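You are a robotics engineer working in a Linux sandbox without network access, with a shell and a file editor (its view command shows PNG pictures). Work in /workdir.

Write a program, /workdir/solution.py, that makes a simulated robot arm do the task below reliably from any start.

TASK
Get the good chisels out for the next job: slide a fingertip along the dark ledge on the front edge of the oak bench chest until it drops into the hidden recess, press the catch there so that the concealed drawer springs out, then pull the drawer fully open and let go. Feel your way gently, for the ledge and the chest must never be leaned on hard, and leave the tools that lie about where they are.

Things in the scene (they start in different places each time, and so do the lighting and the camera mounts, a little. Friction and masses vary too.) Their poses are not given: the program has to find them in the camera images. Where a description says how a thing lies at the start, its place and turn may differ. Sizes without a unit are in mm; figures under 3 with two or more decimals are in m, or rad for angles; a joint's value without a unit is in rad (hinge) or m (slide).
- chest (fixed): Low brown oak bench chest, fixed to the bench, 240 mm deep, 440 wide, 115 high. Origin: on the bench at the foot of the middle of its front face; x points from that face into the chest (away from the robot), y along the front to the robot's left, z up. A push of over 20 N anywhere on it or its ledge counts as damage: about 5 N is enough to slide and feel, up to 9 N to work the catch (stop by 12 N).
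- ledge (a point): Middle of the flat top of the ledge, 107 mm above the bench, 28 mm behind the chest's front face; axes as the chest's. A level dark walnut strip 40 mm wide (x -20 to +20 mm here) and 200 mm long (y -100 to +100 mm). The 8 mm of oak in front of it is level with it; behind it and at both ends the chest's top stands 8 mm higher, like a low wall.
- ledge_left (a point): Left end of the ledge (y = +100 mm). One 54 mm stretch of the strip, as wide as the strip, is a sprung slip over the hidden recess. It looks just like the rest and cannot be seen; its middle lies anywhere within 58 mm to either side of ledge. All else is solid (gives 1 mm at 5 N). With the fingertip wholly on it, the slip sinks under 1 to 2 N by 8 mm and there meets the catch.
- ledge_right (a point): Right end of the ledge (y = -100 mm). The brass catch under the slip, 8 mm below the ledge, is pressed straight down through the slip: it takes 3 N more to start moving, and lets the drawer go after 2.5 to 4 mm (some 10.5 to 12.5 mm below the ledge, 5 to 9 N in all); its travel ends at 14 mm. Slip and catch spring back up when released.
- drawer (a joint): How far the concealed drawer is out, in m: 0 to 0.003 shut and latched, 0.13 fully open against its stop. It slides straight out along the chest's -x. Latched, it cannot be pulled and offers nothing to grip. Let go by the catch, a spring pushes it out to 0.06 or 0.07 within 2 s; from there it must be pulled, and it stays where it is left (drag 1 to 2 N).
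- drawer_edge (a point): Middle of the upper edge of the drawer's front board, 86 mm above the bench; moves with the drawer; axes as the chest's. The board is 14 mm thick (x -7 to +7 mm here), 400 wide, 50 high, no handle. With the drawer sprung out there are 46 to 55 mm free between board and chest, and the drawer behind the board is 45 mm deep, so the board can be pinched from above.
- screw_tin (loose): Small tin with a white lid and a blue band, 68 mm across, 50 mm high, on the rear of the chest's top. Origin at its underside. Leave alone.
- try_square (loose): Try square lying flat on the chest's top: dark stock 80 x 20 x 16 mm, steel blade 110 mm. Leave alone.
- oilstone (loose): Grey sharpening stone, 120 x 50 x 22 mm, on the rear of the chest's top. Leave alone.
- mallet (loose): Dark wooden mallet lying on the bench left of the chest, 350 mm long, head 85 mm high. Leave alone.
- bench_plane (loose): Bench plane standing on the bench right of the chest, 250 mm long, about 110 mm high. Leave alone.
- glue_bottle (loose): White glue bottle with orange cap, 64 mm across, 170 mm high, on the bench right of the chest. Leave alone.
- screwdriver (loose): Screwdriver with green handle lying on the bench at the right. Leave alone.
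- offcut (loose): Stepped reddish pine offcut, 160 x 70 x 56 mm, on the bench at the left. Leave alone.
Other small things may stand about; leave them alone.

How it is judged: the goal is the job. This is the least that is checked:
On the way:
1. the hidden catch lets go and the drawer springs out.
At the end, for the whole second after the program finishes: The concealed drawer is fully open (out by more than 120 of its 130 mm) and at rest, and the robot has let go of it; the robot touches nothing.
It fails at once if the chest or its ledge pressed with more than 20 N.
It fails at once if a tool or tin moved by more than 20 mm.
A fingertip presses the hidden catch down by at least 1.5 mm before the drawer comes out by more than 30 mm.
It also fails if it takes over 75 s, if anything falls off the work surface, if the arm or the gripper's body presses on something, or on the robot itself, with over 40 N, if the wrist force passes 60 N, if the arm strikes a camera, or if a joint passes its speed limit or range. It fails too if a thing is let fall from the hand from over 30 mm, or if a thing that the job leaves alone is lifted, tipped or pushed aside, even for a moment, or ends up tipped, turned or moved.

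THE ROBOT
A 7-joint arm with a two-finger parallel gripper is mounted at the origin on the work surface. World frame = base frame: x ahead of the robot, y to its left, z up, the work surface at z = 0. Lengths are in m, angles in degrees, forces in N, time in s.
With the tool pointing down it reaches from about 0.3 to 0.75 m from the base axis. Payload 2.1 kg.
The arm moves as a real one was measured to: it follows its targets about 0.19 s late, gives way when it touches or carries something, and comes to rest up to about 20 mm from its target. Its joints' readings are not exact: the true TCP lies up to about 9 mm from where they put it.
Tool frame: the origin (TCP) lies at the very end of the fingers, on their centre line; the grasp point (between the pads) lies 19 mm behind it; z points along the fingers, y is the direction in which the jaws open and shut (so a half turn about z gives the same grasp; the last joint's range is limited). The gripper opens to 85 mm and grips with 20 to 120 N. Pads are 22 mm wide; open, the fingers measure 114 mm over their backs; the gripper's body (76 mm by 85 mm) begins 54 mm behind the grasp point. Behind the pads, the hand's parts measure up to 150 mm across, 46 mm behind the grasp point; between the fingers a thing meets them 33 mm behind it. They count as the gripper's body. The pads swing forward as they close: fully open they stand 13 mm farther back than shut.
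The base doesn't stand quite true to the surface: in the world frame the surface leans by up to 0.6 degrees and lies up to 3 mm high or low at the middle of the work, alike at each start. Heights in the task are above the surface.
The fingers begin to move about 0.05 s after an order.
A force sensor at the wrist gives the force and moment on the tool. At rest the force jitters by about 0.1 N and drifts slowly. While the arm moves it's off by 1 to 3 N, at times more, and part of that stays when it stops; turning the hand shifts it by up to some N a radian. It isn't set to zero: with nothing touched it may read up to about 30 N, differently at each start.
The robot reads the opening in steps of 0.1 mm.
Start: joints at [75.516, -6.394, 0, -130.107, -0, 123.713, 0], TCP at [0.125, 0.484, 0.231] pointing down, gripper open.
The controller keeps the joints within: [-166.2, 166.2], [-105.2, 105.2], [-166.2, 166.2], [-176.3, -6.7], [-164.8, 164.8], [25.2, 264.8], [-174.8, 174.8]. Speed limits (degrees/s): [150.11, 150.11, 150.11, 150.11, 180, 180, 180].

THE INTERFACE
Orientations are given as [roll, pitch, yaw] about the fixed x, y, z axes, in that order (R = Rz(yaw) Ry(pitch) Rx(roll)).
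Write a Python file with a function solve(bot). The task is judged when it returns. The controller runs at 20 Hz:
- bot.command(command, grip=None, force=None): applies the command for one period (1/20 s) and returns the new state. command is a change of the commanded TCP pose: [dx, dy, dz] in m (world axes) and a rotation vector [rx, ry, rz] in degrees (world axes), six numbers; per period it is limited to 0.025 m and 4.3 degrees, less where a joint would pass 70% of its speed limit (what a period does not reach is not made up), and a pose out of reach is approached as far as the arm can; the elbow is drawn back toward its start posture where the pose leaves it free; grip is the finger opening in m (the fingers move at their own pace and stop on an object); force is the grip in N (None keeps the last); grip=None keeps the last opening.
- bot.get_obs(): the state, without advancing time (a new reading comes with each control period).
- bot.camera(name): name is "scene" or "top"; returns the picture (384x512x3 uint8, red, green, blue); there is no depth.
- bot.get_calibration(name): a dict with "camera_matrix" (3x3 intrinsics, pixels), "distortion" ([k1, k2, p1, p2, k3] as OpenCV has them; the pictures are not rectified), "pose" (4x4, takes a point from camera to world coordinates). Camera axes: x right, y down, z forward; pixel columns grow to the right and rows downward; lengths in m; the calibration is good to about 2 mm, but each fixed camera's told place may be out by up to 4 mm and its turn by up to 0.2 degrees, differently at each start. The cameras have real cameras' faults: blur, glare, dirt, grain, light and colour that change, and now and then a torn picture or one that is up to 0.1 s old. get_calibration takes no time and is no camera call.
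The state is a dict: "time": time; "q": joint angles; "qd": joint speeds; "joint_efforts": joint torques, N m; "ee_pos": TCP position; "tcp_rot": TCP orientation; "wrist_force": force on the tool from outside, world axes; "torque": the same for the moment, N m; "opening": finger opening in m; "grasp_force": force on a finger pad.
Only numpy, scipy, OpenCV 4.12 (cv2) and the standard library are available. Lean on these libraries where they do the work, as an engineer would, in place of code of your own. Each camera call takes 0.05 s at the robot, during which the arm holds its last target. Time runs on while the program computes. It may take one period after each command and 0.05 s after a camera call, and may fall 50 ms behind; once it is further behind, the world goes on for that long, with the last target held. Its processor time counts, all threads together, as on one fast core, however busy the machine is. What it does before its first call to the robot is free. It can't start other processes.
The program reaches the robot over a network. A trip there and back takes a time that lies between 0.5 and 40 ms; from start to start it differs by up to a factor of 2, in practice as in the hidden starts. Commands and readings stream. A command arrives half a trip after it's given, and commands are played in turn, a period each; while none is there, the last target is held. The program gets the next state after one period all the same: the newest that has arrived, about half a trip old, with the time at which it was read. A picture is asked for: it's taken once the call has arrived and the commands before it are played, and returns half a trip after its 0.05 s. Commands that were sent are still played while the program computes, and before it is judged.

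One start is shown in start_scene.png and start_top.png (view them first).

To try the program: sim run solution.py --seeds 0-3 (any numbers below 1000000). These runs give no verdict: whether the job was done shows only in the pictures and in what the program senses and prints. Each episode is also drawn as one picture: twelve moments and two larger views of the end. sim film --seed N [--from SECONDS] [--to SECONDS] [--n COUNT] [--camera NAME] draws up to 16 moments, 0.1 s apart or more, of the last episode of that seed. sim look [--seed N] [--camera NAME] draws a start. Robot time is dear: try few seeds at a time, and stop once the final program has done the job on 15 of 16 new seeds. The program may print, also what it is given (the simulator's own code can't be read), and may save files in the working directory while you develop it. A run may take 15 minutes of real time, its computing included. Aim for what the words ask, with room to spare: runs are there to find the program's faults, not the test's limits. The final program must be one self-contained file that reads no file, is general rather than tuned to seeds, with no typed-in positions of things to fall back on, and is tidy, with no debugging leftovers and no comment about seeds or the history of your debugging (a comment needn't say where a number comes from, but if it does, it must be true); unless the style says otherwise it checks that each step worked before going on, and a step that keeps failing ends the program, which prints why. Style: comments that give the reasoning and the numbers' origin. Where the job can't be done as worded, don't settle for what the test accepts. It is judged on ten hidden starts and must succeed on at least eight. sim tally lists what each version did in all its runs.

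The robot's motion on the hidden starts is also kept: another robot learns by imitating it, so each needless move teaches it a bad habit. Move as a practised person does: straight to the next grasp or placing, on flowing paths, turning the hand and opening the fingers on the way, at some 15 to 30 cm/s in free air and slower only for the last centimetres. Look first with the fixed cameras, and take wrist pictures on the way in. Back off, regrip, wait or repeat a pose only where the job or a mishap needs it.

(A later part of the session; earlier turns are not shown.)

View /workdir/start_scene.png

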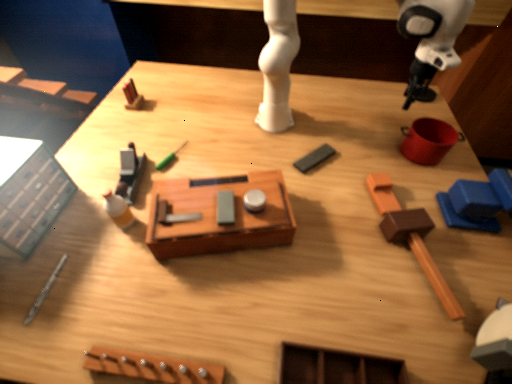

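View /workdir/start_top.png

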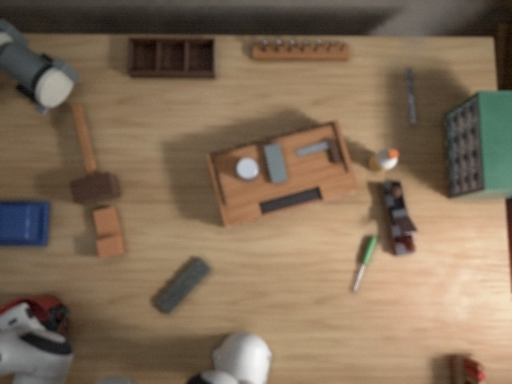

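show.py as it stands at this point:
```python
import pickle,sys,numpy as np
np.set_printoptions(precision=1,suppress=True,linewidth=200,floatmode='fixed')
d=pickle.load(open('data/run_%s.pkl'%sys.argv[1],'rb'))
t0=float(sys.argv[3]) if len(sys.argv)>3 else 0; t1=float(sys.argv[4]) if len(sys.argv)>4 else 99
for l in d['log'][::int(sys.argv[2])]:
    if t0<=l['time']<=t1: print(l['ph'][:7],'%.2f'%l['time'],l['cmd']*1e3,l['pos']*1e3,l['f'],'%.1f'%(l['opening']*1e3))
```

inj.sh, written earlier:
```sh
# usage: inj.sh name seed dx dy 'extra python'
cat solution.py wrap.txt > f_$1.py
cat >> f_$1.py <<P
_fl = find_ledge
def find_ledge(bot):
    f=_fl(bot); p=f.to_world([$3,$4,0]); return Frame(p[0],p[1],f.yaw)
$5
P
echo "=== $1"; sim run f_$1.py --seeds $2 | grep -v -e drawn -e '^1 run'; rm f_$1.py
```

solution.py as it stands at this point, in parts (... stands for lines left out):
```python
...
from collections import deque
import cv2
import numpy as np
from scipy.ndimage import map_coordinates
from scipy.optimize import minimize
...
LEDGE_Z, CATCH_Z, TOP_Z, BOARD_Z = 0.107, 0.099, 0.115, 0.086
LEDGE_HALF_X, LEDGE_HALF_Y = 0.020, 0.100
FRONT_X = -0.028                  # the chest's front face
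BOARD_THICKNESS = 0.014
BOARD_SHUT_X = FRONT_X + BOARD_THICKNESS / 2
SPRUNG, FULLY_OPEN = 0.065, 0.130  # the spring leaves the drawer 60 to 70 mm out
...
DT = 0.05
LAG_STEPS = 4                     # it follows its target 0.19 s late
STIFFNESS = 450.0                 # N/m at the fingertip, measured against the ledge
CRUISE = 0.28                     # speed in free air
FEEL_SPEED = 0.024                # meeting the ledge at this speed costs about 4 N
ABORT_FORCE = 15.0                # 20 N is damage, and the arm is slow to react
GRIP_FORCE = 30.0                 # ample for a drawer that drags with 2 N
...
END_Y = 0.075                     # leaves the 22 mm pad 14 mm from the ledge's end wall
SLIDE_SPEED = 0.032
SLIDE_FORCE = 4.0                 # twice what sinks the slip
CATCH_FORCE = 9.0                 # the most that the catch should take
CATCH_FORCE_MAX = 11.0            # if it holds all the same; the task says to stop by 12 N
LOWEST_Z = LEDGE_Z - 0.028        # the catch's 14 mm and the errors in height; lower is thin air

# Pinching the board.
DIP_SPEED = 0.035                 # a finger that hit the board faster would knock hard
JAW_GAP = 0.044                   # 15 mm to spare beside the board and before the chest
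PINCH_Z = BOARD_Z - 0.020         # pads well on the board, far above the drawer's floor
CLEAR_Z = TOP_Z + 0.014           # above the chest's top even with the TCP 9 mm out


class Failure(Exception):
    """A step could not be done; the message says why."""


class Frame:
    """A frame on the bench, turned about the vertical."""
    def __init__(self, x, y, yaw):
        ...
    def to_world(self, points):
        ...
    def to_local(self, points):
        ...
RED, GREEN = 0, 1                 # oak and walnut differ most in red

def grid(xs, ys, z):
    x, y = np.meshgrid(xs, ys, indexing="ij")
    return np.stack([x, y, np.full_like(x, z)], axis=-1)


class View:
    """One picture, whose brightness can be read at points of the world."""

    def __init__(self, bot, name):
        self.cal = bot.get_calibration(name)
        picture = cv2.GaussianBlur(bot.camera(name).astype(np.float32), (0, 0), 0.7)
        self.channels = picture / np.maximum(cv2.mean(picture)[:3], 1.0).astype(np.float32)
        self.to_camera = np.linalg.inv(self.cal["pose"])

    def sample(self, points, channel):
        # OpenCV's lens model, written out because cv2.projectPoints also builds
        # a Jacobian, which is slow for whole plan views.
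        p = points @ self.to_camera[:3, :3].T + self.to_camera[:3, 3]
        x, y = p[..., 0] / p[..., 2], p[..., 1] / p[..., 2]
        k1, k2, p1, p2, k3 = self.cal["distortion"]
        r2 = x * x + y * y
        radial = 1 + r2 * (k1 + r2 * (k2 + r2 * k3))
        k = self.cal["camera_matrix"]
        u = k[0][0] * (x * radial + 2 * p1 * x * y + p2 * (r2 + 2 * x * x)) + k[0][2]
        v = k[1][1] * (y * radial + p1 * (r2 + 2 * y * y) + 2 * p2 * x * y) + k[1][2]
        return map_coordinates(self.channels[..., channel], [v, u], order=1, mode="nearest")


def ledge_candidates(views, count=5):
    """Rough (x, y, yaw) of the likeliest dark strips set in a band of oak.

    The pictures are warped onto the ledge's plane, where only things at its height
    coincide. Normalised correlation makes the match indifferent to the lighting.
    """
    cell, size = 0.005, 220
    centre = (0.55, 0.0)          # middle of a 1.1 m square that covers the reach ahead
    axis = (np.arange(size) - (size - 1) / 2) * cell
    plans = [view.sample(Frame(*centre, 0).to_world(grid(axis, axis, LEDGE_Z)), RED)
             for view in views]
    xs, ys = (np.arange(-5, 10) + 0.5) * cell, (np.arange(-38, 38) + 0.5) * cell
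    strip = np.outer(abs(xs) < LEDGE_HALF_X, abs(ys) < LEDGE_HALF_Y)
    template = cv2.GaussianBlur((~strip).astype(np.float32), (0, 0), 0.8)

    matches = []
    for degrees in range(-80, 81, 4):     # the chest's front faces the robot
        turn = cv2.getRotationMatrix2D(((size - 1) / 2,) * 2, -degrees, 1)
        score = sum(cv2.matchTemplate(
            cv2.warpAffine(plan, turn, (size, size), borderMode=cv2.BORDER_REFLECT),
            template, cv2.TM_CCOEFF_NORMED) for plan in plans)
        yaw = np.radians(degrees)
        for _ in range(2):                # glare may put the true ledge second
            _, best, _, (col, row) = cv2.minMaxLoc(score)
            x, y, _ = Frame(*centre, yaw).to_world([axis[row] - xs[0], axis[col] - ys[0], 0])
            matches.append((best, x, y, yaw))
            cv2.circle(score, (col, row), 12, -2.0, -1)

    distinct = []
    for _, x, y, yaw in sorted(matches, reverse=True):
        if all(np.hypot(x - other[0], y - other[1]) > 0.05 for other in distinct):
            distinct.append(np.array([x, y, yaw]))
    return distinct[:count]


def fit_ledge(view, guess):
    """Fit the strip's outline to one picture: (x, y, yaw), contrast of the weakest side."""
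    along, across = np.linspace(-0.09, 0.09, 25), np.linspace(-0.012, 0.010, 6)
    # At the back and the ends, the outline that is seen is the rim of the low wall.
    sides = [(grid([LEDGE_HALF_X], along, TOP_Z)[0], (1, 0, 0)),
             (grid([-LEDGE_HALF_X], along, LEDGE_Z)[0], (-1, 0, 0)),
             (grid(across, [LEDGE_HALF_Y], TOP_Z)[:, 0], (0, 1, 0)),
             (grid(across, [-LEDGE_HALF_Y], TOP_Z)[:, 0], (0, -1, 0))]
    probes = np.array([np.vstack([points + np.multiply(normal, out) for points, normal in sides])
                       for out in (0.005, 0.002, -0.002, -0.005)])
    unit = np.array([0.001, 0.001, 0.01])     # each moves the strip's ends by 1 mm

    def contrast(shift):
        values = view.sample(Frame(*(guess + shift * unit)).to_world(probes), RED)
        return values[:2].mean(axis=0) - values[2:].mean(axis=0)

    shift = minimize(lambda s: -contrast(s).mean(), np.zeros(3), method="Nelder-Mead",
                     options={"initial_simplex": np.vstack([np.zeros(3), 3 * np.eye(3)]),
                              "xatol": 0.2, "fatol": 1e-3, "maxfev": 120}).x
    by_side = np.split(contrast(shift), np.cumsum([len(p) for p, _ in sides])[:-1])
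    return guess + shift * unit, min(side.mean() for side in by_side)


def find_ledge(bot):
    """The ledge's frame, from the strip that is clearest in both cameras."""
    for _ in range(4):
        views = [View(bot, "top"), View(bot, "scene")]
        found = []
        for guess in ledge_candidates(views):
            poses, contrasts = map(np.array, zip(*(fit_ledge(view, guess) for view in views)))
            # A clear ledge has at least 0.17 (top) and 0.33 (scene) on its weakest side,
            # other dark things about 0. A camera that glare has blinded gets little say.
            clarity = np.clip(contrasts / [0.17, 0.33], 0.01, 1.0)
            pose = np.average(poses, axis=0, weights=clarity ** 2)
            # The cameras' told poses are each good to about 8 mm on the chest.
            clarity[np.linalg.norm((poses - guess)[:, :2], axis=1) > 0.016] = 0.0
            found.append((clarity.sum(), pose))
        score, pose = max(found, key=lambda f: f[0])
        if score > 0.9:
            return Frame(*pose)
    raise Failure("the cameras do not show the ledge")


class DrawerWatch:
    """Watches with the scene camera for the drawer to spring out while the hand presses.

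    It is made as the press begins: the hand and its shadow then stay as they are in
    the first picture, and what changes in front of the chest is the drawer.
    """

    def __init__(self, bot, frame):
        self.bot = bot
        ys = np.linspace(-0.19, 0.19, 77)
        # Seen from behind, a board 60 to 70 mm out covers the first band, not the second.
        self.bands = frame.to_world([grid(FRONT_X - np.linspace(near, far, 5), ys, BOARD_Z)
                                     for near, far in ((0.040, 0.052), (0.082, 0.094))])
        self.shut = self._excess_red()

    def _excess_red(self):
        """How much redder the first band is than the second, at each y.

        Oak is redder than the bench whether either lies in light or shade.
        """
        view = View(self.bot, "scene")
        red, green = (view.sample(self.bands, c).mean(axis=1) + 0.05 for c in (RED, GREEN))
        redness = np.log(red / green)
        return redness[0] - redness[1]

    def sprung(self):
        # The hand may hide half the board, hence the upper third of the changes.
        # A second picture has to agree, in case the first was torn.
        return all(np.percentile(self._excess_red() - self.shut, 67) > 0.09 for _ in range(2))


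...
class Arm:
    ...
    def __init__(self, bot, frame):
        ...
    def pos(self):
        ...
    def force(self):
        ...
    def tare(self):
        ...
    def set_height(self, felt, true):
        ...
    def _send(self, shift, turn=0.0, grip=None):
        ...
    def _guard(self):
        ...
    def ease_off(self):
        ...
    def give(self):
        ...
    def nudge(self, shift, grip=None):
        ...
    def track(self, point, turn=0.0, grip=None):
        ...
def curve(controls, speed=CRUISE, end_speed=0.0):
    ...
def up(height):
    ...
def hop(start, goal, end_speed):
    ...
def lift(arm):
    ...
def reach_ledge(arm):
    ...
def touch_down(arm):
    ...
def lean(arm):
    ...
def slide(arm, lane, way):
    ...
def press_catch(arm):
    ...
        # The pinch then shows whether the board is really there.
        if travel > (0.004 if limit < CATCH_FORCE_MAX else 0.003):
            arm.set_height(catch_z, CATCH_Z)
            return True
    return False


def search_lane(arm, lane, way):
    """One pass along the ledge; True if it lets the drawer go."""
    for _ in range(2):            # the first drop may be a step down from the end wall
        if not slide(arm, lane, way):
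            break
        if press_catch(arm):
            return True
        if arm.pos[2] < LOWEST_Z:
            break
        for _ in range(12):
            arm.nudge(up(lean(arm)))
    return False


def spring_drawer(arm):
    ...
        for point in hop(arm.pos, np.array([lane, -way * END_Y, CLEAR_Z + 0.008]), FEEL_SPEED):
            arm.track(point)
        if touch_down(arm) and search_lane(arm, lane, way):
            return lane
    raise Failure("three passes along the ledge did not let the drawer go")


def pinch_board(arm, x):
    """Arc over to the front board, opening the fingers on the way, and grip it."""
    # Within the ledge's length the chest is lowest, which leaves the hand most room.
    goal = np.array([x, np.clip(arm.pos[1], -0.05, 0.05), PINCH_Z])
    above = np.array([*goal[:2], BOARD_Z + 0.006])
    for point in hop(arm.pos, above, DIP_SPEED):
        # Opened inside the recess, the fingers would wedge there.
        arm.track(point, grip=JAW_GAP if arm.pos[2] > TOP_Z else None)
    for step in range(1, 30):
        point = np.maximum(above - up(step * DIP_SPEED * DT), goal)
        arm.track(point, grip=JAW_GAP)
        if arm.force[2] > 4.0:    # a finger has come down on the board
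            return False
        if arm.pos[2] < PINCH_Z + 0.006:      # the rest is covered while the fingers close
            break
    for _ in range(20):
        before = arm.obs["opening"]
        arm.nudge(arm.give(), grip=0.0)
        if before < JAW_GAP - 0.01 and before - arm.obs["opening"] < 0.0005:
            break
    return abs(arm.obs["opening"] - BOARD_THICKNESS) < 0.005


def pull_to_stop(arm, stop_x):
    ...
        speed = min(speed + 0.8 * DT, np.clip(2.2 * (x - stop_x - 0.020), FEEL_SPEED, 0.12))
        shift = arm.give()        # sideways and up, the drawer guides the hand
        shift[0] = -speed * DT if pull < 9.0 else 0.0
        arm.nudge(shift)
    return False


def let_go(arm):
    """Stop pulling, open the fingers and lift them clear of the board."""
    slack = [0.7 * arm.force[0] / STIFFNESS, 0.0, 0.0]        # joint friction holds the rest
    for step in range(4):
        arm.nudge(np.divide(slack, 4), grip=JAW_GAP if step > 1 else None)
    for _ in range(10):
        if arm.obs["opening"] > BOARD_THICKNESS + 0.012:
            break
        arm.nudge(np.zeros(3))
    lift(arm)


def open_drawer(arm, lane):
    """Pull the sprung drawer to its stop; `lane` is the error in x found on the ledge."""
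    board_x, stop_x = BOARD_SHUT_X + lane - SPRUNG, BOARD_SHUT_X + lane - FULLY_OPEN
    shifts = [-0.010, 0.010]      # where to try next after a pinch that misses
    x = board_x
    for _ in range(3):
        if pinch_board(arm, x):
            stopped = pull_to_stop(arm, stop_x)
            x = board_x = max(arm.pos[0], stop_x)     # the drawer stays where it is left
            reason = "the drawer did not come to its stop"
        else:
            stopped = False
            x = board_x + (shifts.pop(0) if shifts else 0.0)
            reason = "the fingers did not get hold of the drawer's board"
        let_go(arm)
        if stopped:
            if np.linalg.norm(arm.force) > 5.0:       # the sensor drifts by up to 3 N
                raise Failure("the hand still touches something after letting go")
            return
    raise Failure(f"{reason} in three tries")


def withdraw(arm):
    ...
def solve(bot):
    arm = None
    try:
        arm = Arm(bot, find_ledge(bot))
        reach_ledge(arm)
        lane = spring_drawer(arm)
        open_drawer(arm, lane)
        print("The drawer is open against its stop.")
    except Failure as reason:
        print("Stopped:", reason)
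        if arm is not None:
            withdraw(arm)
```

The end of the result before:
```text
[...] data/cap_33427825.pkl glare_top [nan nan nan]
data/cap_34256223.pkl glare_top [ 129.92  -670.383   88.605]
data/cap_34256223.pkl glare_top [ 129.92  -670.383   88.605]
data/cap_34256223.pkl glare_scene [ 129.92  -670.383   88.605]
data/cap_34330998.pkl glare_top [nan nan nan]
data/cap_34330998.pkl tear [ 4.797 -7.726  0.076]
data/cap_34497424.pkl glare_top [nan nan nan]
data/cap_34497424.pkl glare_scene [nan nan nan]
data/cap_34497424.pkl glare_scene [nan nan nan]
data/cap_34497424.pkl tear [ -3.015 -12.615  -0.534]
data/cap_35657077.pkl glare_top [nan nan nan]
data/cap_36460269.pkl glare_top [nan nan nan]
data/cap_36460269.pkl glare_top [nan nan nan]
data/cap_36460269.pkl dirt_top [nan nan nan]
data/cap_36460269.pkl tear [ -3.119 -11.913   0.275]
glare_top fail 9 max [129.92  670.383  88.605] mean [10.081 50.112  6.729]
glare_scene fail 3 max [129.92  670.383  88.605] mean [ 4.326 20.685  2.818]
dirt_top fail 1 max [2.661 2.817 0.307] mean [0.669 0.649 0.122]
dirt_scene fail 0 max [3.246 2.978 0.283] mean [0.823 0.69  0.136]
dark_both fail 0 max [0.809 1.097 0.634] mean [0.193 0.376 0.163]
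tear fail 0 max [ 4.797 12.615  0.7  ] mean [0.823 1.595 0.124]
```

```bash
cd /workdir; cp solution.py probe.py; cat >> probe.py <<'E'

def _go(arm, goal, grip):
    start=arm.pos
    for p in hop(start, np.array(goal), FEEL_SPEED): arm.track(p, grip=grip if arm.pos[2]>TOP_Z else None)
def _down(arm, limit, zmin, n=70):
    p=arm.wanted[-1].copy()
    for k in range(n):
        if arm.force[2]>limit or arm.pos[2]<zmin: break
        p[2]-=.0012; arm.track(p)
def solve(bot):
    arm=Arm(bot,find_ledge(bot)); reach_ledge(arm); touch_down(arm)
    print('ledge',arm.pos*1e3)
    for x in (-.072,-.068,-.062):
        _go(arm,[x,.02,.112],JAW_GAP); _down(arm,2.5,.060); print('open',(arm.pos*1e3).round(1),arm.force.round(1))
    for x in (-.011,-.008,.008,.011,.014):
        _go(arm,[x,.021,.118],0.); _down(arm,3.5,.09); a=arm.pos
        for k in range(30):
            arm.nudge([0,0,np.clip(.2*(arm.force[2]-9)/450,-.001,.001)])
        print('press',(a*1e3).round(1),(arm.pos*1e3).round(1),arm.force.round(1))
    lift(arm)
E
sim run probe.py --seeds 6
python3 - <<'E'
import pickle,glob,numpy as np,cv2
for f in sorted(glob.glob('data/cap_*.pkl')):
    d=pickle.load(open(f,'rb'))
    for n in('top','scene'):
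        g=np.array([cv2.GaussianBlur(i.astype('f4').mean(2),(0,0),1.5) for i in d[n]]); g/=g.mean((1,2),keepdims=True); m=np.median(g,0)
        r=abs(g-m).mean(2)
        if r.max()>.03: print(f,n,r.max(1).round(3),[(np.where(x>.02)[0][[0,-1]] if x.max()>.02 else None) for x in r])
E
```

```text
seed 6: ran (32.29 s, 0.09 s of it while the program computed)
  peaks (forces smoothed over 0.04 s; joint_speed as a share of its limit): {'wrist_N': 12.32, 'joint_speed': 0.25}
  printed:
    ledge [  2.81088483  76.99041449 108.28550916]
    open [-71.8  19.9  65.3] [-3.2 -0.8  8.2]
    open [-67.4  19.9  67.5] [-6.2 -1.2 10.8]
    open [-63.1  20.   77.6] [-3.3 -0.5  5.2]
    press [-10.5  20.8 102.2] [-10.5  20.8 102.2] [-4.3 -1.   9.2]
    press [-13.2  20.3 109. ] [-12.6  20.4 108.7] [-4.3 -0.6  9.1]
    press [  6.4  20.6 101.1] [ 6.8 20.6 95.3] [-6.3 -1.   8.9]
    press [  7.8  20.5 101.2] [  7.8  20.5 100.2] [-5.2 -0.9  9.3]
    press [  9.9  20.4 109.9] [  9.9  20.4 109.6] [-4.5 -0.9  9.2]
seed 6 drawn, picture: /workdir/pics/film_41_6.png
1 run
data/cap_0.pkl scene [0.074 0.09  0.055] [array([ 18, 364]), array([  0, 379]), array([  0, 383])]
data/cap_1.pkl scene [0.172 0.256 0.136] [array([ 11, 383]), array([  0, 377]), array([  0, 383])]
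data/cap_33095547.pkl scene [0.028 0.053 0.029] [array([143, 319]), array([ 59, 383]), array([128, 350])]
data/cap_33427825.pkl top [0.051 0.088 0.063] [array([ 30, 359]), array([  0, 383]), array([  9, 383])]
data/cap_33427825.pkl scene [0.134 0.206 0.105] [array([  7, 383]), array([  0, 376]), array([  0, 383])]
data/cap_33891569.pkl scene [0.078 0.096 0.074] [array([ 59, 352]), array([ 70, 383]), array([ 97, 326])]
data/cap_34063984.pkl top [0.118 0.206 0.143] [array([  0, 374]), array([  2, 383]), array([ 14, 383])]
data/cap_34169431.pkl scene [0.035 0.009 0.003] [array([ 90, 321]), None, None]
data/cap_34256223.pkl scene [0.056 0.059 0.055] [array([ 83, 383]), array([100, 381]), array([ 55, 351])]
data/cap_34330998.pkl top [0.033 0.07  0.05 ] [array([ 25, 354]), array([  0, 376]), array([  8, 383])]
data/cap_34330998.pkl scene [0.059 0.069 0.029] [array([ 34, 377]), array([  0, 383]), array([185, 350])]
data/cap_34497424.pkl scene [0.037 0.055 0.026] [array([  0, 383]), array([ 13, 353]), array([ 92, 310])]
data/cap_35657077.pkl scene [0.046 0.068 0.029] [array([  0, 368]), array([  0, 383]), array([ 72, 347])]
data/cap_36405123.pkl top [0.157 0.264 0.197] [array([ 16, 383]), array([  0, 377]), array([  0, 383])]
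data/cap_36405123.pkl scene [0.389 0.522 0.271] [array([  0, 383]), array([ 11, 371]), array([  0, 381])]
data/cap_36460269.pkl top [0.122 0.227 0.174] [array([ 52, 383]), array([ 27, 383]), array([ 31, 375])]
data/cap_37061191.pkl top [0.037 0.082 0.057] [array([ 29, 353]), array([  0, 383]), array([  3, 383])]
data/cap_37177327.pkl top [0.037 0.065 0.049] [array([ 10, 381]), array([ 17, 383]), array([  0, 372])]
data/cap_37177327.pkl scene [0.046 0.05  0.027] [array([ 30, 361]), array([  0, 383]), array([175, 288])]
```

```bash
cd /workdir; python3 show.py 36460269 1 12.0 12.9; python3 - <<'E'
import pickle,glob,numpy as np,cv2,solution as S
rows=[]
for k,n in(('36405123','scene'),('36405123','top'),('1','scene')):
    d=pickle.load(open(f'data/cap_{k}.pkl','rb')); rows.append(np.hstack(d[n])[...,::-1])
cv2.imwrite('pics/t.png',np.vstack(rows))
t=[]
for k in('34256223','36924248'):
    d=pickle.load(open(f'data/run_{k}.pkl','rb')); F=S.Frame(*d['F'])
    for ph,n,_,im in d['pics'][-2:]:
        class B:
            def get_calibration(s,n): return d['cals'][n]
            def camera(s,n): return im
        v=S.View(B(),n); P=F.to_world(S.grid(np.arange(.0,-.2,-.0007),np.arange(.24,-.24,-.0007),.078))
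        p=(np.stack([v.sample(P,c) for c in(2,1,0)],-1)*np.array(cv2.mean(im)[2::-1])); p=(p*255/np.percentile(p,98)).clip(0,255).astype('u1').copy()
        for x in(-.028,-.1,-.144,-.158): cv2.line(p,(0,int(-x/.0007)),(70,int(-x/.0007)),(0,255,0))
        t.append(p)
cv2.imwrite('pics/dr.png',np.vstack([np.hstack(t[:2]),np.hstack(t[2:])]))
E
```

View /workdir/pics/t.png

View /workdir/pics/dr.png

```text
pinch_b 12.03 [-72.4   9.4  88.3] [-80.3  14.5  92.7] [-0.2 -0.0  0.1] 44.0
pinch_b 12.07 [-71.9   9.2  86.6] [-80.1  14.4  91.3] [-0.2  0.1 -0.1] 44.0
pinch_b 12.12 [-71.4   9.0  84.8] [-79.9  14.3  90.0] [-0.4  0.4  0.4] 44.0
pinch_b 12.18 [-71.0   8.9  83.1] [-79.6  14.1  88.8] [-0.3  0.4  0.5] 44.0
pinch_b 12.22 [-70.6   8.8  81.3] [-79.3  14.0  87.5] [0.2 0.3 0.3] 44.0
pinch_b 12.28 [-70.2   8.7  79.6] [-79.0  13.8  86.1] [-0.1  0.1  0.7] 44.0
pinch_b 12.32 [-69.9   8.6  77.8] [-78.7  13.6  84.6] [-0.1  0.5  0.5] 44.0
pinch_b 12.38 [-69.6   8.6  76.1] [-78.3  13.5  83.0] [-0.0 -0.1  0.7] 44.0
pinch_b 12.43 [-69.4   8.5  74.3] [-78.0  13.4  81.4] [-0.2  0.1  0.3] 44.0
pinch_b 12.47 [-69.2   8.5  72.5] [-77.6  13.3  79.6] [ 0.2 -0.1  0.7] 44.0
pinch_b 12.53 [-69.1   8.4  71.0] [-77.3  13.2  77.8] [-0.2  0.1  0.3] 44.0
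pinch_b 12.57 [-68.9   8.4  71.0] [-77.0  13.1  76.0] [-0.1  0.1  0.1] 44.0
pinch_b 12.62 [-68.8   8.4  71.1] [-76.5  13.0  74.6] [-4.3  4.2 17.1] 44.0
let_go 12.68 [-70.5   8.4  71.1] [-75.0  13.2  75.3] [0.2 0.3 1.1] 44.0
let_go 12.72 [-72.2   8.4  71.1] [-74.7  13.4  75.1] [0.4 0.0 0.7] 44.0
let_go 12.78 [-73.8   8.4  71.1] [-74.6  13.3  74.7] [-0.9  2.1  6.2] 44.0
let_go 12.82 [-75.5   8.4  71.1] [-74.5  13.4  74.8] [-0.8  1.1  5.0] 44.0
lift 12.88 [-76.2   9.4  77.0] [-74.5  13.3  74.8] [-0.6  1.8  4.8] 44.0
```

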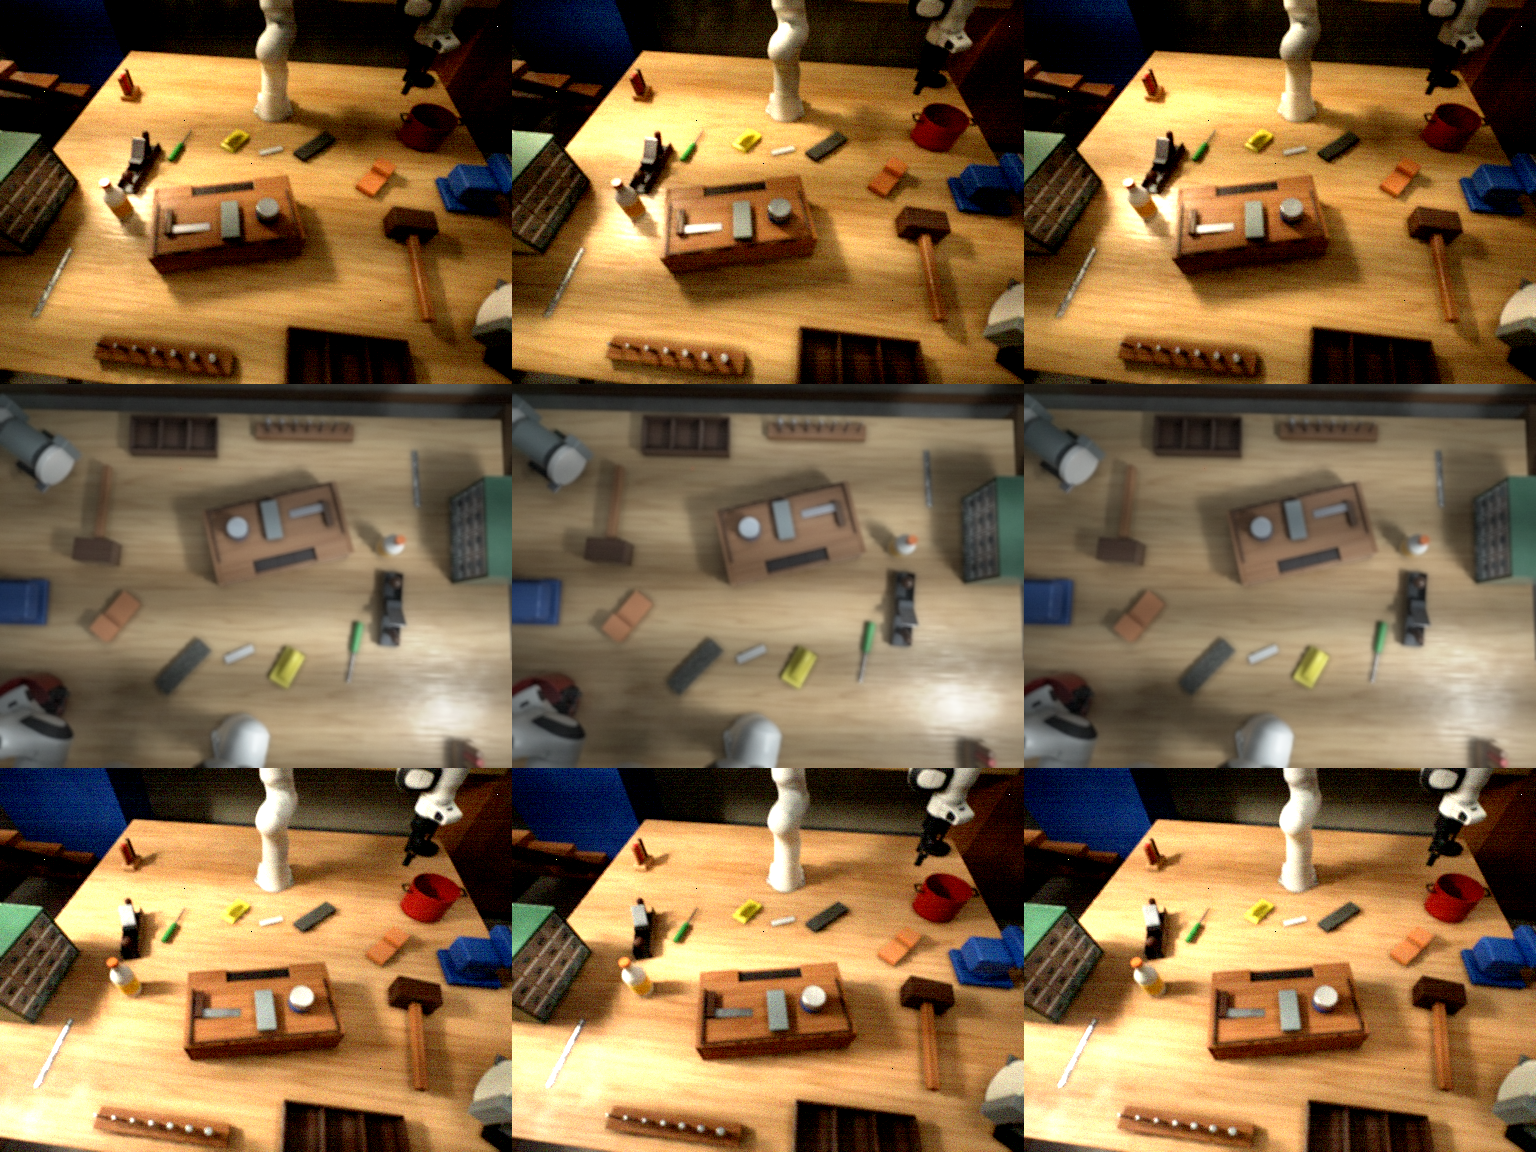

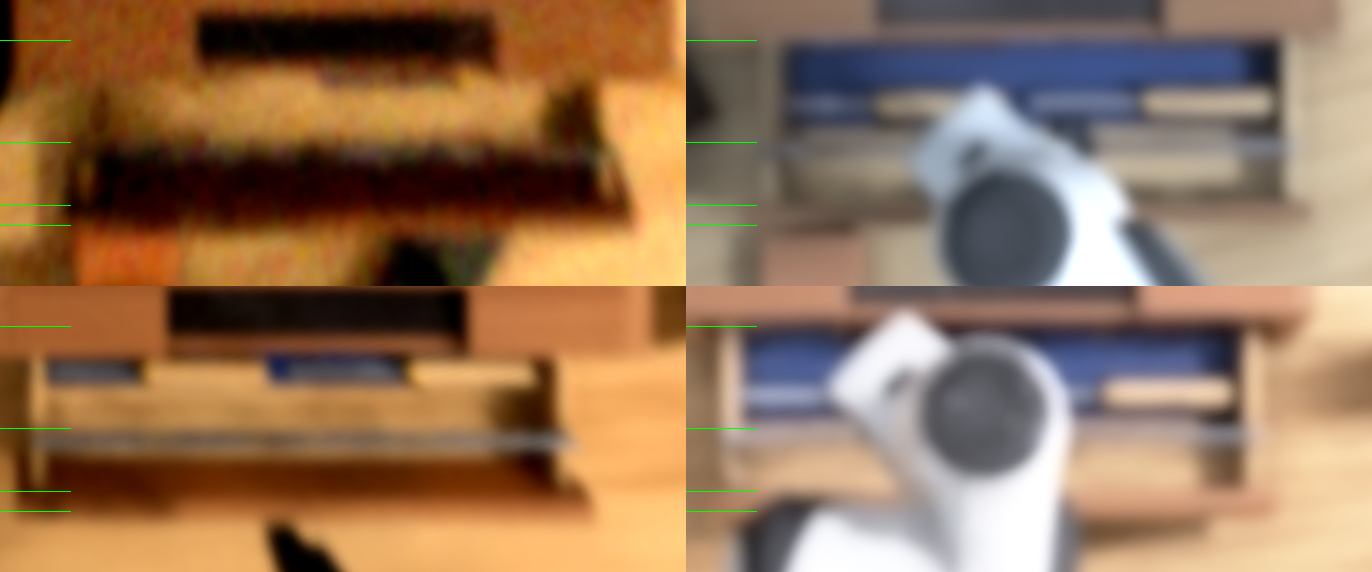

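```bash
cd /workdir; python3 - <<'E'
s=open('solution.py').read()
def rep(a,b,new):
    global s
    i=s.index(a); j=s.index(b,i); s=s[:i]+new+s[j:]
def sub(a,b):
    global s
    assert a in s,a
    s=s.replace(a,b)
sub('''    """One picture, whose brightness can be read at points of the world."""

    def __init__(self, bot, name):
        self.cal = bot.get_calibration(name)
        picture = cv2.GaussianBlur(bot.camera(name).astype(np.float32), (0, 0), 0.7)
''','''    """A camera's picture, whose colour can be read at points of the world."""

    def __init__(self, bot, name, steady=False):
        self.cal = bot.get_calibration(name)
        picture = bot.camera(name)
        if steady:                # the median of three is free of tears and most flicker
            second, third = bot.camera(name), bot.camera(name)
            picture = np.clip(third, np.minimum(picture, second), np.maximum(picture, second))
        picture = cv2.GaussianBlur(picture.astype(np.float32), (0, 0), 0.7)
''')
sub('''order=1, mode="nearest")
''','''order=1, mode="nearest")

    def redness(self, points):
        """Red against green, pooled over the points' last axis but one.

        Oak is redder than the bench whether either lies in light or shade.
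        """
        red, green = (self.sample(points, c).mean(axis=-1) + 0.05 for c in (RED, GREEN))
        return np.log(red / green)
''')
sub('''pooled over the points' last axis but one.''','''one figure for each row of a grid of points.''')
rep('def find_ledge','class DrawerWatch','''def oak_beside(view, pose):
    """How much redder than the bench the chest's top is, at the poorer end of the strip."""
    frame, xs = Frame(*pose), np.linspace(-0.015, 0.035, 6)
    ends = [view.redness(frame.to_world(grid(xs, way * np.linspace(0.12, 0.19, 8), TOP_Z))).mean()
            for way in (1, -1)]
    bench = view.redness(frame.to_world(
        grid(np.linspace(-0.25, -0.12, 6), np.linspace(-0.2, 0.2, 12), 0.0)))
    return min(ends) - np.median(bench)


def find_ledge(bot):
    """The ledge's frame, from the strip in oak that is clearest in both cameras."""
    for _ in range(3):
        views = [View(bot, name, steady=True) for name in ("top", "scene")]
        best, best_score = None, 0.6
        for guess in ledge_candidates(views):
            if max(oak_beside(view, guess) for view in views) < 0.06:
                continue
            poses, contrasts = map(np.array, zip(*(fit_ledge(view, guess) for view in views)))
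            # A clear ledge has at least 0.17 (top) and 0.33 (scene) on its weakest side,
            # other dark things about 0. A camera that glare has blinded gets little say.
            clarity = np.clip(contrasts / [0.17, 0.33], 0.0, 1.0)
            # A fit that has wandered further than the cameras can differ found something else.
            clarity[np.linalg.norm((poses - guess)[:, :2], axis=1) > 0.016] = 0.0
            if clarity.sum() > best_score:
                best, best_score = np.average(poses, axis=0, weights=clarity ** 2), clarity.sum()
        if best is not None:
            return Frame(*best)
    raise Failure("the cameras do not show the ledge")


''')
rep('''        # Seen from behind, a board''','''    def sprung''','''        # Seen from behind, a board 60 to 70 mm out covers the first band, not the second.
        bands = [grid(FRONT_X - np.linspace(near, far, 5), ys, BOARD_Z).swapaxes(0, 1)
                 for near, far in ((0.040, 0.052), (0.082, 0.094))]
        self.bands = frame.to_world(bands)
        self.shut = self._excess_red()

    def _excess_red(self):
        """How much redder the first band is than the second, at each y."""
        board, bench = View(self.bot, "scene").redness(self.bands)
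        return board - bench

''')
# candidates: each camera may also nominate on its own
rep('''    matches = []
''','''def fit_ledge''','''    # Each camera also nominates on its own, in case glare hides the ledge from the other.
    matches = [[], [], []]
    for degrees in range(-80, 81, 4):     # the chest's front faces the robot
        yaw = np.radians(degrees)
        turn = cv2.getRotationMatrix2D(((size - 1) / 2,) * 2, -degrees, 1)
        scores = [cv2.matchTemplate(
            cv2.warpAffine(plan, turn, (size, size), borderMode=cv2.BORDER_REFLECT),
            template, cv2.TM_CCOEFF_NORMED) for plan in plans]
        for found, score in zip(matches, [sum(scores), *scores]):
            _, best, _, (col, row) = cv2.minMaxLoc(score)
            x, y, _ = Frame(*centre, yaw).to_world([axis[row] - xs[0], axis[col] - ys[0], 0])
            found.append((best, x, y, yaw))

    distinct = []
    for found in matches:
        for _, x, y, yaw in sorted(found, reverse=True)[:8]:
            if all(np.hypot(x - other[0], y - other[1]) > 0.012 for other in distinct):
                distinct.append(np.array([x, y, yaw]))
    return distinct


''')
sub("def ledge_candidates(views, count=5):","def ledge_candidates(views):")
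open('solution.py','w').write(s)
E
cat > testvis.py <<'E'
import pickle,glob,time,numpy as np,cv2,solution as S
cv2.setNumThreads(1); np.set_printoptions(precision=3,suppress=True,linewidth=200)
class B:
    def __init__(s,d): s.d=d;s.k=-1
    def get_calibration(s,n): return s.d[n+'_cal']
    def camera(s,n): s.k+=1; return s.d[n][s.k%len(s.d[n])]
if __name__=='__main__':
  for f in sorted(glob.glob('data/cap_*.pkl')):
    b=B(pickle.load(open(f,'rb'))); t=time.time(); F=S.find_ledge(b); t=time.time()-t
    vs=[S.View(b,'top',True),S.View(b,'scene',True)]
    r=[]; C=S.ledge_candidates(vs)
    for g in C:
        o=[S.oak_beside(w,g) for w in vs]
        if max(o)<.06: continue
        (p,c),(q,e)=[S.fit_ledge(w,g) for w in vs]; r.append('(d%.0f oak %.2f %.2f c %.2f %.2f)'%(np.hypot(*(g[:2]-F.origin[:2]))*1e3,*o,c,e))
    print(f[9:-4].ljust(9),F.origin[:2],'%.1f'%np.degrees(F.yaw),'%.2fs'%t,len(C),*r)
E
python3 testvis.py; python3 stress.py
```

```text
0         [ 0.676 -0.004] 20.8 0.17s 4 (d4 oak 0.17 0.16 c 0.21 0.42)
1         [ 0.6   -0.007] 11.6 0.21s 5 (d4 oak 0.11 0.32 c 0.09 0.50) (d16 oak 0.12 0.25 c 0.09 0.50)
33095547  [0.627 0.042] 8.9 0.16s 4 (d3 oak 0.09 0.49 c 0.17 0.51)
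33427825  [ 0.599 -0.07 ] 6.2 0.10s 4 (d2 oak 0.09 0.18 c 0.23 0.58)
33891569  [0.506 0.113] -10.1 0.17s 4 (d2 oak 0.10 0.12 c 0.26 0.66)
34063984  [0.505 0.097] -4.5 0.10s 4 (d2 oak 0.15 0.31 c 0.18 0.53)
34169431  [0.595 0.068] 11.1 0.17s 5 (d4 oak 0.15 0.24 c 0.25 0.53)
34256223  [0.513 0.17 ] -15.4 0.11s 6 (d3 oak 0.11 0.18 c 0.20 0.45)
34330998  [ 0.557 -0.093] -42.1 0.10s 4 (d3 oak 0.10 0.19 c 0.26 0.49)
34497424  [ 0.589 -0.14 ] 9.2 0.15s 9 (d1 oak 0.17 0.05 c 0.32 0.32) (d17 oak 0.18 0.08 c 0.32 -0.02)
35324870  [0.609 0.039] 11.0 0.18s 5 (d4 oak 0.14 0.10 c 0.25 0.34)
35657077  [ 0.625 -0.116] 1.9 0.14s 5 (d3 oak 0.12 0.34 c 0.19 0.38)
36405123  [ 0.563 -0.126] 14.3 0.15s 7 (d3 oak 0.11 0.07 c 0.25 0.52)
36460269  [ 0.599 -0.008] 17.4 0.09s 4 (d2 oak 0.16 0.37 c 0.37 0.48)
36690947  [0.691 0.042] 13.3 0.09s 5 (d4 oak 0.08 0.21 c 0.21 0.57)
36924248  [ 0.682 -0.118] -6.0 0.09s 3 (d2 oak 0.14 0.17 c 0.23 0.65)
37061191  [0.552 0.031] -1.0 0.09s 5 (d2 oak 0.10 0.20 c 0.22 0.38)
37177327  [ 0.591 -0.039] 0.3 0.09s 5 (d1 oak 0.07 0.18 c 0.17 0.47)
data/cap_34497424.pkl glare_top [nan nan nan]
data/cap_34497424.pkl glare_top [nan nan nan]
glare_top fail 2 max [4.326 3.24  0.589] mean [0.592 0.545 0.152]
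glare_scene fail 0 max [1.914 2.637 0.476] mean [0.494 0.569 0.139]
dirt_top fail 0 max [2.596 2.702 0.276] mean [0.643 0.625 0.097]
dirt_scene fail 0 max [3.194 2.881 0.308] mean [0.829 0.681 0.134]
dark_both fail 0 max [1.046 1.231 0.531] mean [0.174 0.293 0.15 ]
tear fail 0 max [0.492 0.767 0.274] mean [0.072 0.064 0.025]
```

```bash
cd /workdir; python3 - <<'E'
s=open('solution.py').read()
def rep(a,b,new):
    global s
    i=s.index(a); j=s.index(b,i); s=s[:i]+new+s[j:]
def sub(a,b):
    global s
    assert a in s,a
    s=s.replace(a,b)
rep('def search_lane','def pinch_board','''def lighten(arm):
    """Take the press off, until the fingertips just rest where they are."""
    for _ in range(25):
        if arm.force[2] < 3.0:
            break
        arm.nudge(up(0.0012))


def sidestep(arm, x):
    """Shift the resting fingertips across the recess to x; False if its side stops them."""
    way = np.sign(x - arm.pos[0])
    for _ in range(30):
        if way * (x - arm.pos[0]) < 0:
            return True
        if -way * arm.force[0] > 6.0:
            break
        arm.nudge([way * 0.001, 0, 0.15 * (arm.force[2] - 2.0) / STIFFNESS])
    return False


def search_lane(arm, lane, way):
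    """One pass along the ledge. Returns the x at which the catch worked, or None."""
    for _ in range(2):            # the first drop may be a step down from the end wall
        if not slide(arm, lane, way):
            return None
        if press_catch(arm):
            return lane
        if arm.pos[2] < LOWEST_Z:
            return None
        lighten(arm)
        if arm.pos[2] < LEDGE_Z - 0.002:
            # In the recess, but wedged: the fingers thicken above their tips, and reach
            # the catch only within about 8 mm of the strip's middle (found by probing).
            for x in arm.pos[0] + np.array([0.005, -0.005]):
                if sidestep(arm, x) and press_catch(arm):
                    return arm.pos[0]
                lighten(arm)
            return None
    return None


def spring_drawer(arm):
    """Find the recess and work the catch. Returns the x at which the strip was found."""
    touched = touch_down(arm)
    # Should this pass find nothing, the fingertips were over 10 mm off the strip's middle:
    # on the wall behind it if they landed high (the ledge is felt at 107 to 111 mm),
    # else on the oak in front.
    side = -1 if arm.pos[2] > TOP_Z - 0.002 else 1
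    found = search_lane(arm, 0.0, -1) if touched else None
    for lane in (side * 0.016, -side * 0.016):
        if found is None:
            way = -1 if arm.pos[1] > 0 else 1
            goal = np.array([lane, -way * END_Y, CLEAR_Z + 0.008])
            for point in hop(arm.pos, goal, FEEL_SPEED):
                arm.track(point)
            found = search_lane(arm, lane, way) if touch_down(arm) else None
    if found is None:
        raise Failure("three passes along the ledge did not let the drawer go")
    return found


''')
sub("JAW_GAP = 0.044                   # 15 mm to spare beside the board and before the chest\n",
"""JAW_GAP = 0.044
# The pictures show a bar across the drawer some 34 mm behind the board. This much toward
# the robot from the board's middle, the inner finger comes down midway between the two.
PINCH_OFFSET = -0.002
""")
sub("goal = np.array([x, np.clip","goal = np.array([x + PINCH_OFFSET, np.clip")
sub("# a finger has come down on the board","# a finger has come down on something")
rep("    shifts = [-0.010, 0.010]","        let_go(arm)\n        if stopped",'''    for _ in range(3):
        stopped = False
        if pinch_board(arm, board_x):
            stopped = pull_to_stop(arm, stop_x)
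            board_x = max(arm.pos[0], stop_x)         # the drawer stays where it is left
            reason = "the drawer did not come to its stop"
        else:
            # Stopped at the board's height, the inner finger is on the board;
            # at any other, it is on the bar or the chest and the hand too far in.
            board_x += 0.010 if abs(arm.pos[2] - BOARD_Z + 0.002) < 0.005 else -0.010
            reason = "the fingers did not get hold of the drawer's board"
''')
sub("        if arm is not None:\n","        if arm is not None and arm.pos[2] < TOP_Z + 0.005:\n")
open('solution.py','w').write(s)
E
bash inj.sh wedge_front 7 -0.008 0 '';  bash inj.sh wedge_rear 8 0.008 0 ''; bash inj.sh frontoak 7 -0.020 0 ''; bash inj.sh bar 8 0 0 'SPRUNG=0.052'; bash inj.sh board 5 0 0 'SPRUNG=0.078'
```

```text
=== wedge_front
seed 7: ran (18.17 s)
  peaks (forces smoothed over 0.04 s; joint_speed as a share of its limit): {'wrist_N': 10.54, 'joint_speed': 0.3}
  printed:
    The drawer is open against its stop.
    key 33095547 gauge [0.01, 0.01, 0.0, 0.0, 0.0, 0.0, 0.0, 0.0, 0.0, 0.01, 0.0, 0.5, 1.03] frame (array([0.6191, 0.0404, 0.0024]), np.float64(8.9))
    reach_ledge   t= 3.36 end [ -0.6  78.1 134.2] |F|max 1.8 f [ 0.1 -0.1 -0.1] open 0.0
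    touch_down    t= 4.51 end [  3.1  76.  108.4] |F|max 3.6 f [-0.7  0.2  3.5] open -0.0
    slide         t= 5.76 end [ -0.7  33.8 103.6] |F|max 7.0 f [0.1 0.8 1.3] open 0.0
    press_catch   t= 7.52 end [ -1.2  33.3 102.6] |F|max 10.9 f [-0.6  0.2 10.9] open -0.0
    lighten       t= 8.32 end [ -1.1  33.3 103. ] |F|max 10.9 f [0.  0.  2.6] open -0.0
    sidestep      t= 9.47 end [  4.8  34.1 105. ] |F|max 2.3 f [-1.3 -0.   1.1] open -0.0
    press_catch   t=10.93 end [ 8.1 34.3 95.9] |F|max 6.5 f [0.2 0.1 6.5] open 0.0
    pinch_board   t=13.62 end [-79.4  34.3  71. ] |F|max 7.3 f [-0.8  0.1  0.9] open 13.2
    pull_to_stop  t=15.43 end [-140.    34.9   70.7] |F|max 6.2 f [ 5.9  0.  -1.9] open 13.2
    let_go        t=15.68 end [-142.1   34.8   69.6] |F|max 6.9 f [-0.5  0.2 -0.1] open 26.6
    lift          t=16.77 end [-144.1   35.2  127.2] |F|max 0.8 f [ 0.   0.1 -0.2] open 44.0
=== wedge_rear
seed 8: ran (18.47 s, 0.06 s of it while the program computed)
  peaks (forces smoothed over 0.04 s; joint_speed as a share of its limit): {'wrist_N': 12.46, 'joint_speed': 0.33}
  printed:
    The drawer is open against its stop.
    key 36460269 gauge [0.0, 0.0, 0.02, 0.0, 0.0, 0.0, 0.0, 0.0, -0.0, 0.01, 0.02, 0.7, 0.83] frame (array([ 0.6069, -0.0059,  0.0029]), np.float64(17.4))
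    reach_ledge   t= 3.47 end [ -0.3  78.1 134.1] |F|max 2.0 f [-0.   0.3 -0.2] open 0.0
    touch_down    t= 4.52 end [  3.   75.7 111.1] |F|max 9.7 f [-4.1  0.2  8.8] open -0.0
    slide         t= 5.87 end [ -3.8  35.6 108.9] |F|max 8.7 f [-2.   2.   4.8] open -0.0
    press_catch   t= 7.72 end [ -3.9  35.8 107.2] |F|max 12.7 f [-2.7  1.4 11.3] open -0.0
    lighten       t= 8.62 end [ -3.8  35.7 109.2] |F|max 11.5 f [-1.3  1.   2.7] open -0.0
    slide         t= 9.53 end [ -6.4  19.2 105.3] |F|max 2.7 f [-0.9  1.4  1.3] open -0.0
    press_catch   t=10.68 end [-5.6 17.9 96.8] |F|max 7.0 f [-2.2  0.8  6.6] open -0.0
    pinch_board   t=13.32 end [-89.2  18.   71.2] |F|max 10.0 f [-2.9  1.2  1.6] open 13.3
    pull_to_stop  t=15.72 end [-161.8   18.6   71. ] |F|max 6.9 f [ 5.6  0.4 -1.6] open 13.3
    let_go        t=15.97 end [-163.6   18.6   70.1] |F|max 6.3 f [-0.2 -0.  -0.2] open 26.7
    lift          t=17.07 end [-164.6   19.1  126.6] |F|max 1.1 f [ 0.1 -0.1  0.2] open 44.0
=== frontoak
seed 7: ran (27.45 s, 0.07 s of it while the program computed)
  peaks (forces smoothed over 0.04 s; joint_speed as a share of its limit): {'wrist_N': 11.18, 'joint_speed': 0.3}
  printed:
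    The drawer is open against its stop.
    key 33095547 gauge [0.01, 0.0, 0.0, 0.0, 0.0, 0.01, 0.01, 0.01, 0.0, 0.0, -0.0, -0.0, 0.01, 0.25, 0.25] frame (array([0.6072, 0.0385, 0.0024]), np.float64(8.9))
    reach_ledge   t= 3.42 end [ -0.3  77.8 132.6] |F|max 1.9 f [-0.2  0.1  0.2] open 0.0
    touch_down    t= 4.53 end [  3.   75.9 109.1] |F|max 8.0 f [-1.   0.8  7.9] open 0.0
    slide         t= 9.32 end [  0.9 -67.8 110.6] |F|max 7.8 f [0.  4.3 4. ] open -0.0
    spring_drawer t= 9.97 end [ 14.1 -72.9 134.8] |F|max 6.2 f [0.3 0.1 0.2] open 0.0
    touch_down    t=11.47 end [ 14.6 -74.8 109.7] |F|max 4.2 f [-1.7  0.1  3.9] open -0.0
    slide         t=14.88 end [ 12.1  25.1 103.8] |F|max 8.1 f [ 0.2 -0.3  1. ] open 0.0
    press_catch   t=16.79 end [ 11.7  25.4 102.4] |F|max 10.9 f [-1.   0.4 10.9] open -0.0
    lighten       t=17.54 end [ 11.9  25.4 102.9] |F|max 10.8 f [ 0.2 -0.1  2.7] open -0.0
    sidestep      t=18.74 end [ 17.5  25.6 102.2] |F|max 2.2 f [-1.6 -0.2  0.9] open -0.0
    press_catch   t=20.24 end [18.9 25.5 96.1] |F|max 6.1 f [ 0.1 -0.1  6.1] open -0.0
    pinch_board   t=22.94 end [-68.3  25.6  71. ] |F|max 6.9 f [-1.   0.6  1. ] open 13.2
    pull_to_stop  t=24.69 end [-128.    26.2   70.7] |F|max 6.5 f [ 5.9  1.2 -2.2] open 13.2
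    let_go        t=24.94 end [-130.2   25.8   69.7] |F|max 7.5 f [-0.2 -0.3 -0.4] open 26.6
    lift          t=26.04 end [-132.    25.4  127.2] |F|max 1.0 f [-0.2 -0.2 -0.3] open 44.0
=== bar
seed 8: ran (18.06 s, 0.05 s of it while the program computed)
  peaks (forces smoothed over 0.04 s; joint_speed as a share of its limit): {'wrist_N': 7.63, 'joint_speed': 0.33}
  printed:
    The drawer is open against its stop.
    key 36460269 gauge [0.02, 0.02, 0.53, 0.63] frame (array([ 0.5992, -0.0083,  0.0031]), np.float64(17.4))
    reach_ledge   t= 3.41 end [ -0.4  78.3 133.8] |F|max 1.9 f [ 0.5 -0.3 -0.1] open 0.0
    touch_down    t= 4.56 end [  3.3  75.5 108.7] |F|max 4.2 f [-1.   0.5  4.1] open -0.0
    slide         t= 6.66 end [ -1.8  10.9 104.5] |F|max 7.1 f [-0.2  0.6  1.5] open 0.0
    press_catch   t= 7.81 end [-1.9 10.2 96.6] |F|max 7.3 f [-2.2  0.8  6.9] open -0.0
    pinch_board   t= 9.96 end [-77.5  11.3  74.9] |F|max 18.6 f [-4.7  3.9 17.5] open 44.0
    let_go        t=10.16 end [-75.3  11.5  75.1] |F|max 8.3 f [-1.1  1.2  4.7] open 44.0
    lift          t=11.21 end [-75.8  11.3 130.2] |F|max 5.2 f [-0.1  0.2  0.2] open 44.0
    pinch_board   t=13.21 end [-86.5  12.   70.1] |F|max 6.8 f [-0.5  0.3 -0. ] open 13.3
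    pull_to_stop  t=15.26 end [-153.8   12.5   69.9] |F|max 7.0 f [ 6.1  1.2 -0.9] open 13.3
    let_go        t=15.51 end [-155.6   12.6   69. ] |F|max 6.9 f [-0.5  0.6  0.7] open 26.7
    lift          t=16.61 end [-157.1   13.9  128.9] |F|max 1.2 f [-0.1  0.3  0.4] open 44.0
=== board
seed 5: ran (19.47 s)
  peaks (forces smoothed over 0.04 s; joint_speed as a share of its limit): {'wrist_N': 10.83, 'joint_speed': 0.19}
  printed:
    The drawer is open against its stop.
    key 34256223 gauge [0.01, 0.03, 0.02, 0.02, 0.33, 0.77] frame (array([0.5128, 0.1701, 0.0015]), np.float64(-15.4))
    reach_ledge   t= 2.91 end [ -1.3  76.6 132.5] |F|max 1.9 f [ 0.5 -0.  -0.4] open 0.0
    touch_down    t= 4.11 end [  1.5  77.9 106.9] |F|max 3.8 f [-0.9 -0.6  3.7] open -0.0
    slide         t= 8.11 end [ -1.7 -49.9 101.2] |F|max 6.2 f [0.2 0.7 1.3] open 0.0
    press_catch   t= 9.57 end [ -1.8 -50.5  97.1] |F|max 8.8 f [-0.4 -0.4  8.4] open -0.0
    pinch_board   t=11.62 end [-102.9  -52.6   83.6] |F|max 14.4 f [-1.9 -3.7 13.8] open 44.0
    let_go        t=11.82 end [-101.3  -52.3   83.6] |F|max 13.6 f [-1.3 -3.4  7.2] open 44.0
    lift          t=12.82 end [-101.4  -52.3  132.7] |F|max 8.0 f [-0.1  0.2  0.6] open 44.0
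    pinch_board   t=14.87 end [-88.9 -50.2  71. ] |F|max 2.2 f [-0.4  0.2  1.3] open 13.3
    pull_to_stop  t=16.72 end [-146.7  -50.    70.6] |F|max 11.6 f [ 6.1 -0.1 -0.6] open 13.2
    let_go        t=16.97 end [-149.   -50.5   69.4] |F|max 6.8 f [ 0.  -0.   0.5] open 26.6
    lift          t=18.07 end [-149.3  -50.8  127.7] |F|max 1.0 f [ 0.1 -0.1  0.1] open 44.0
```

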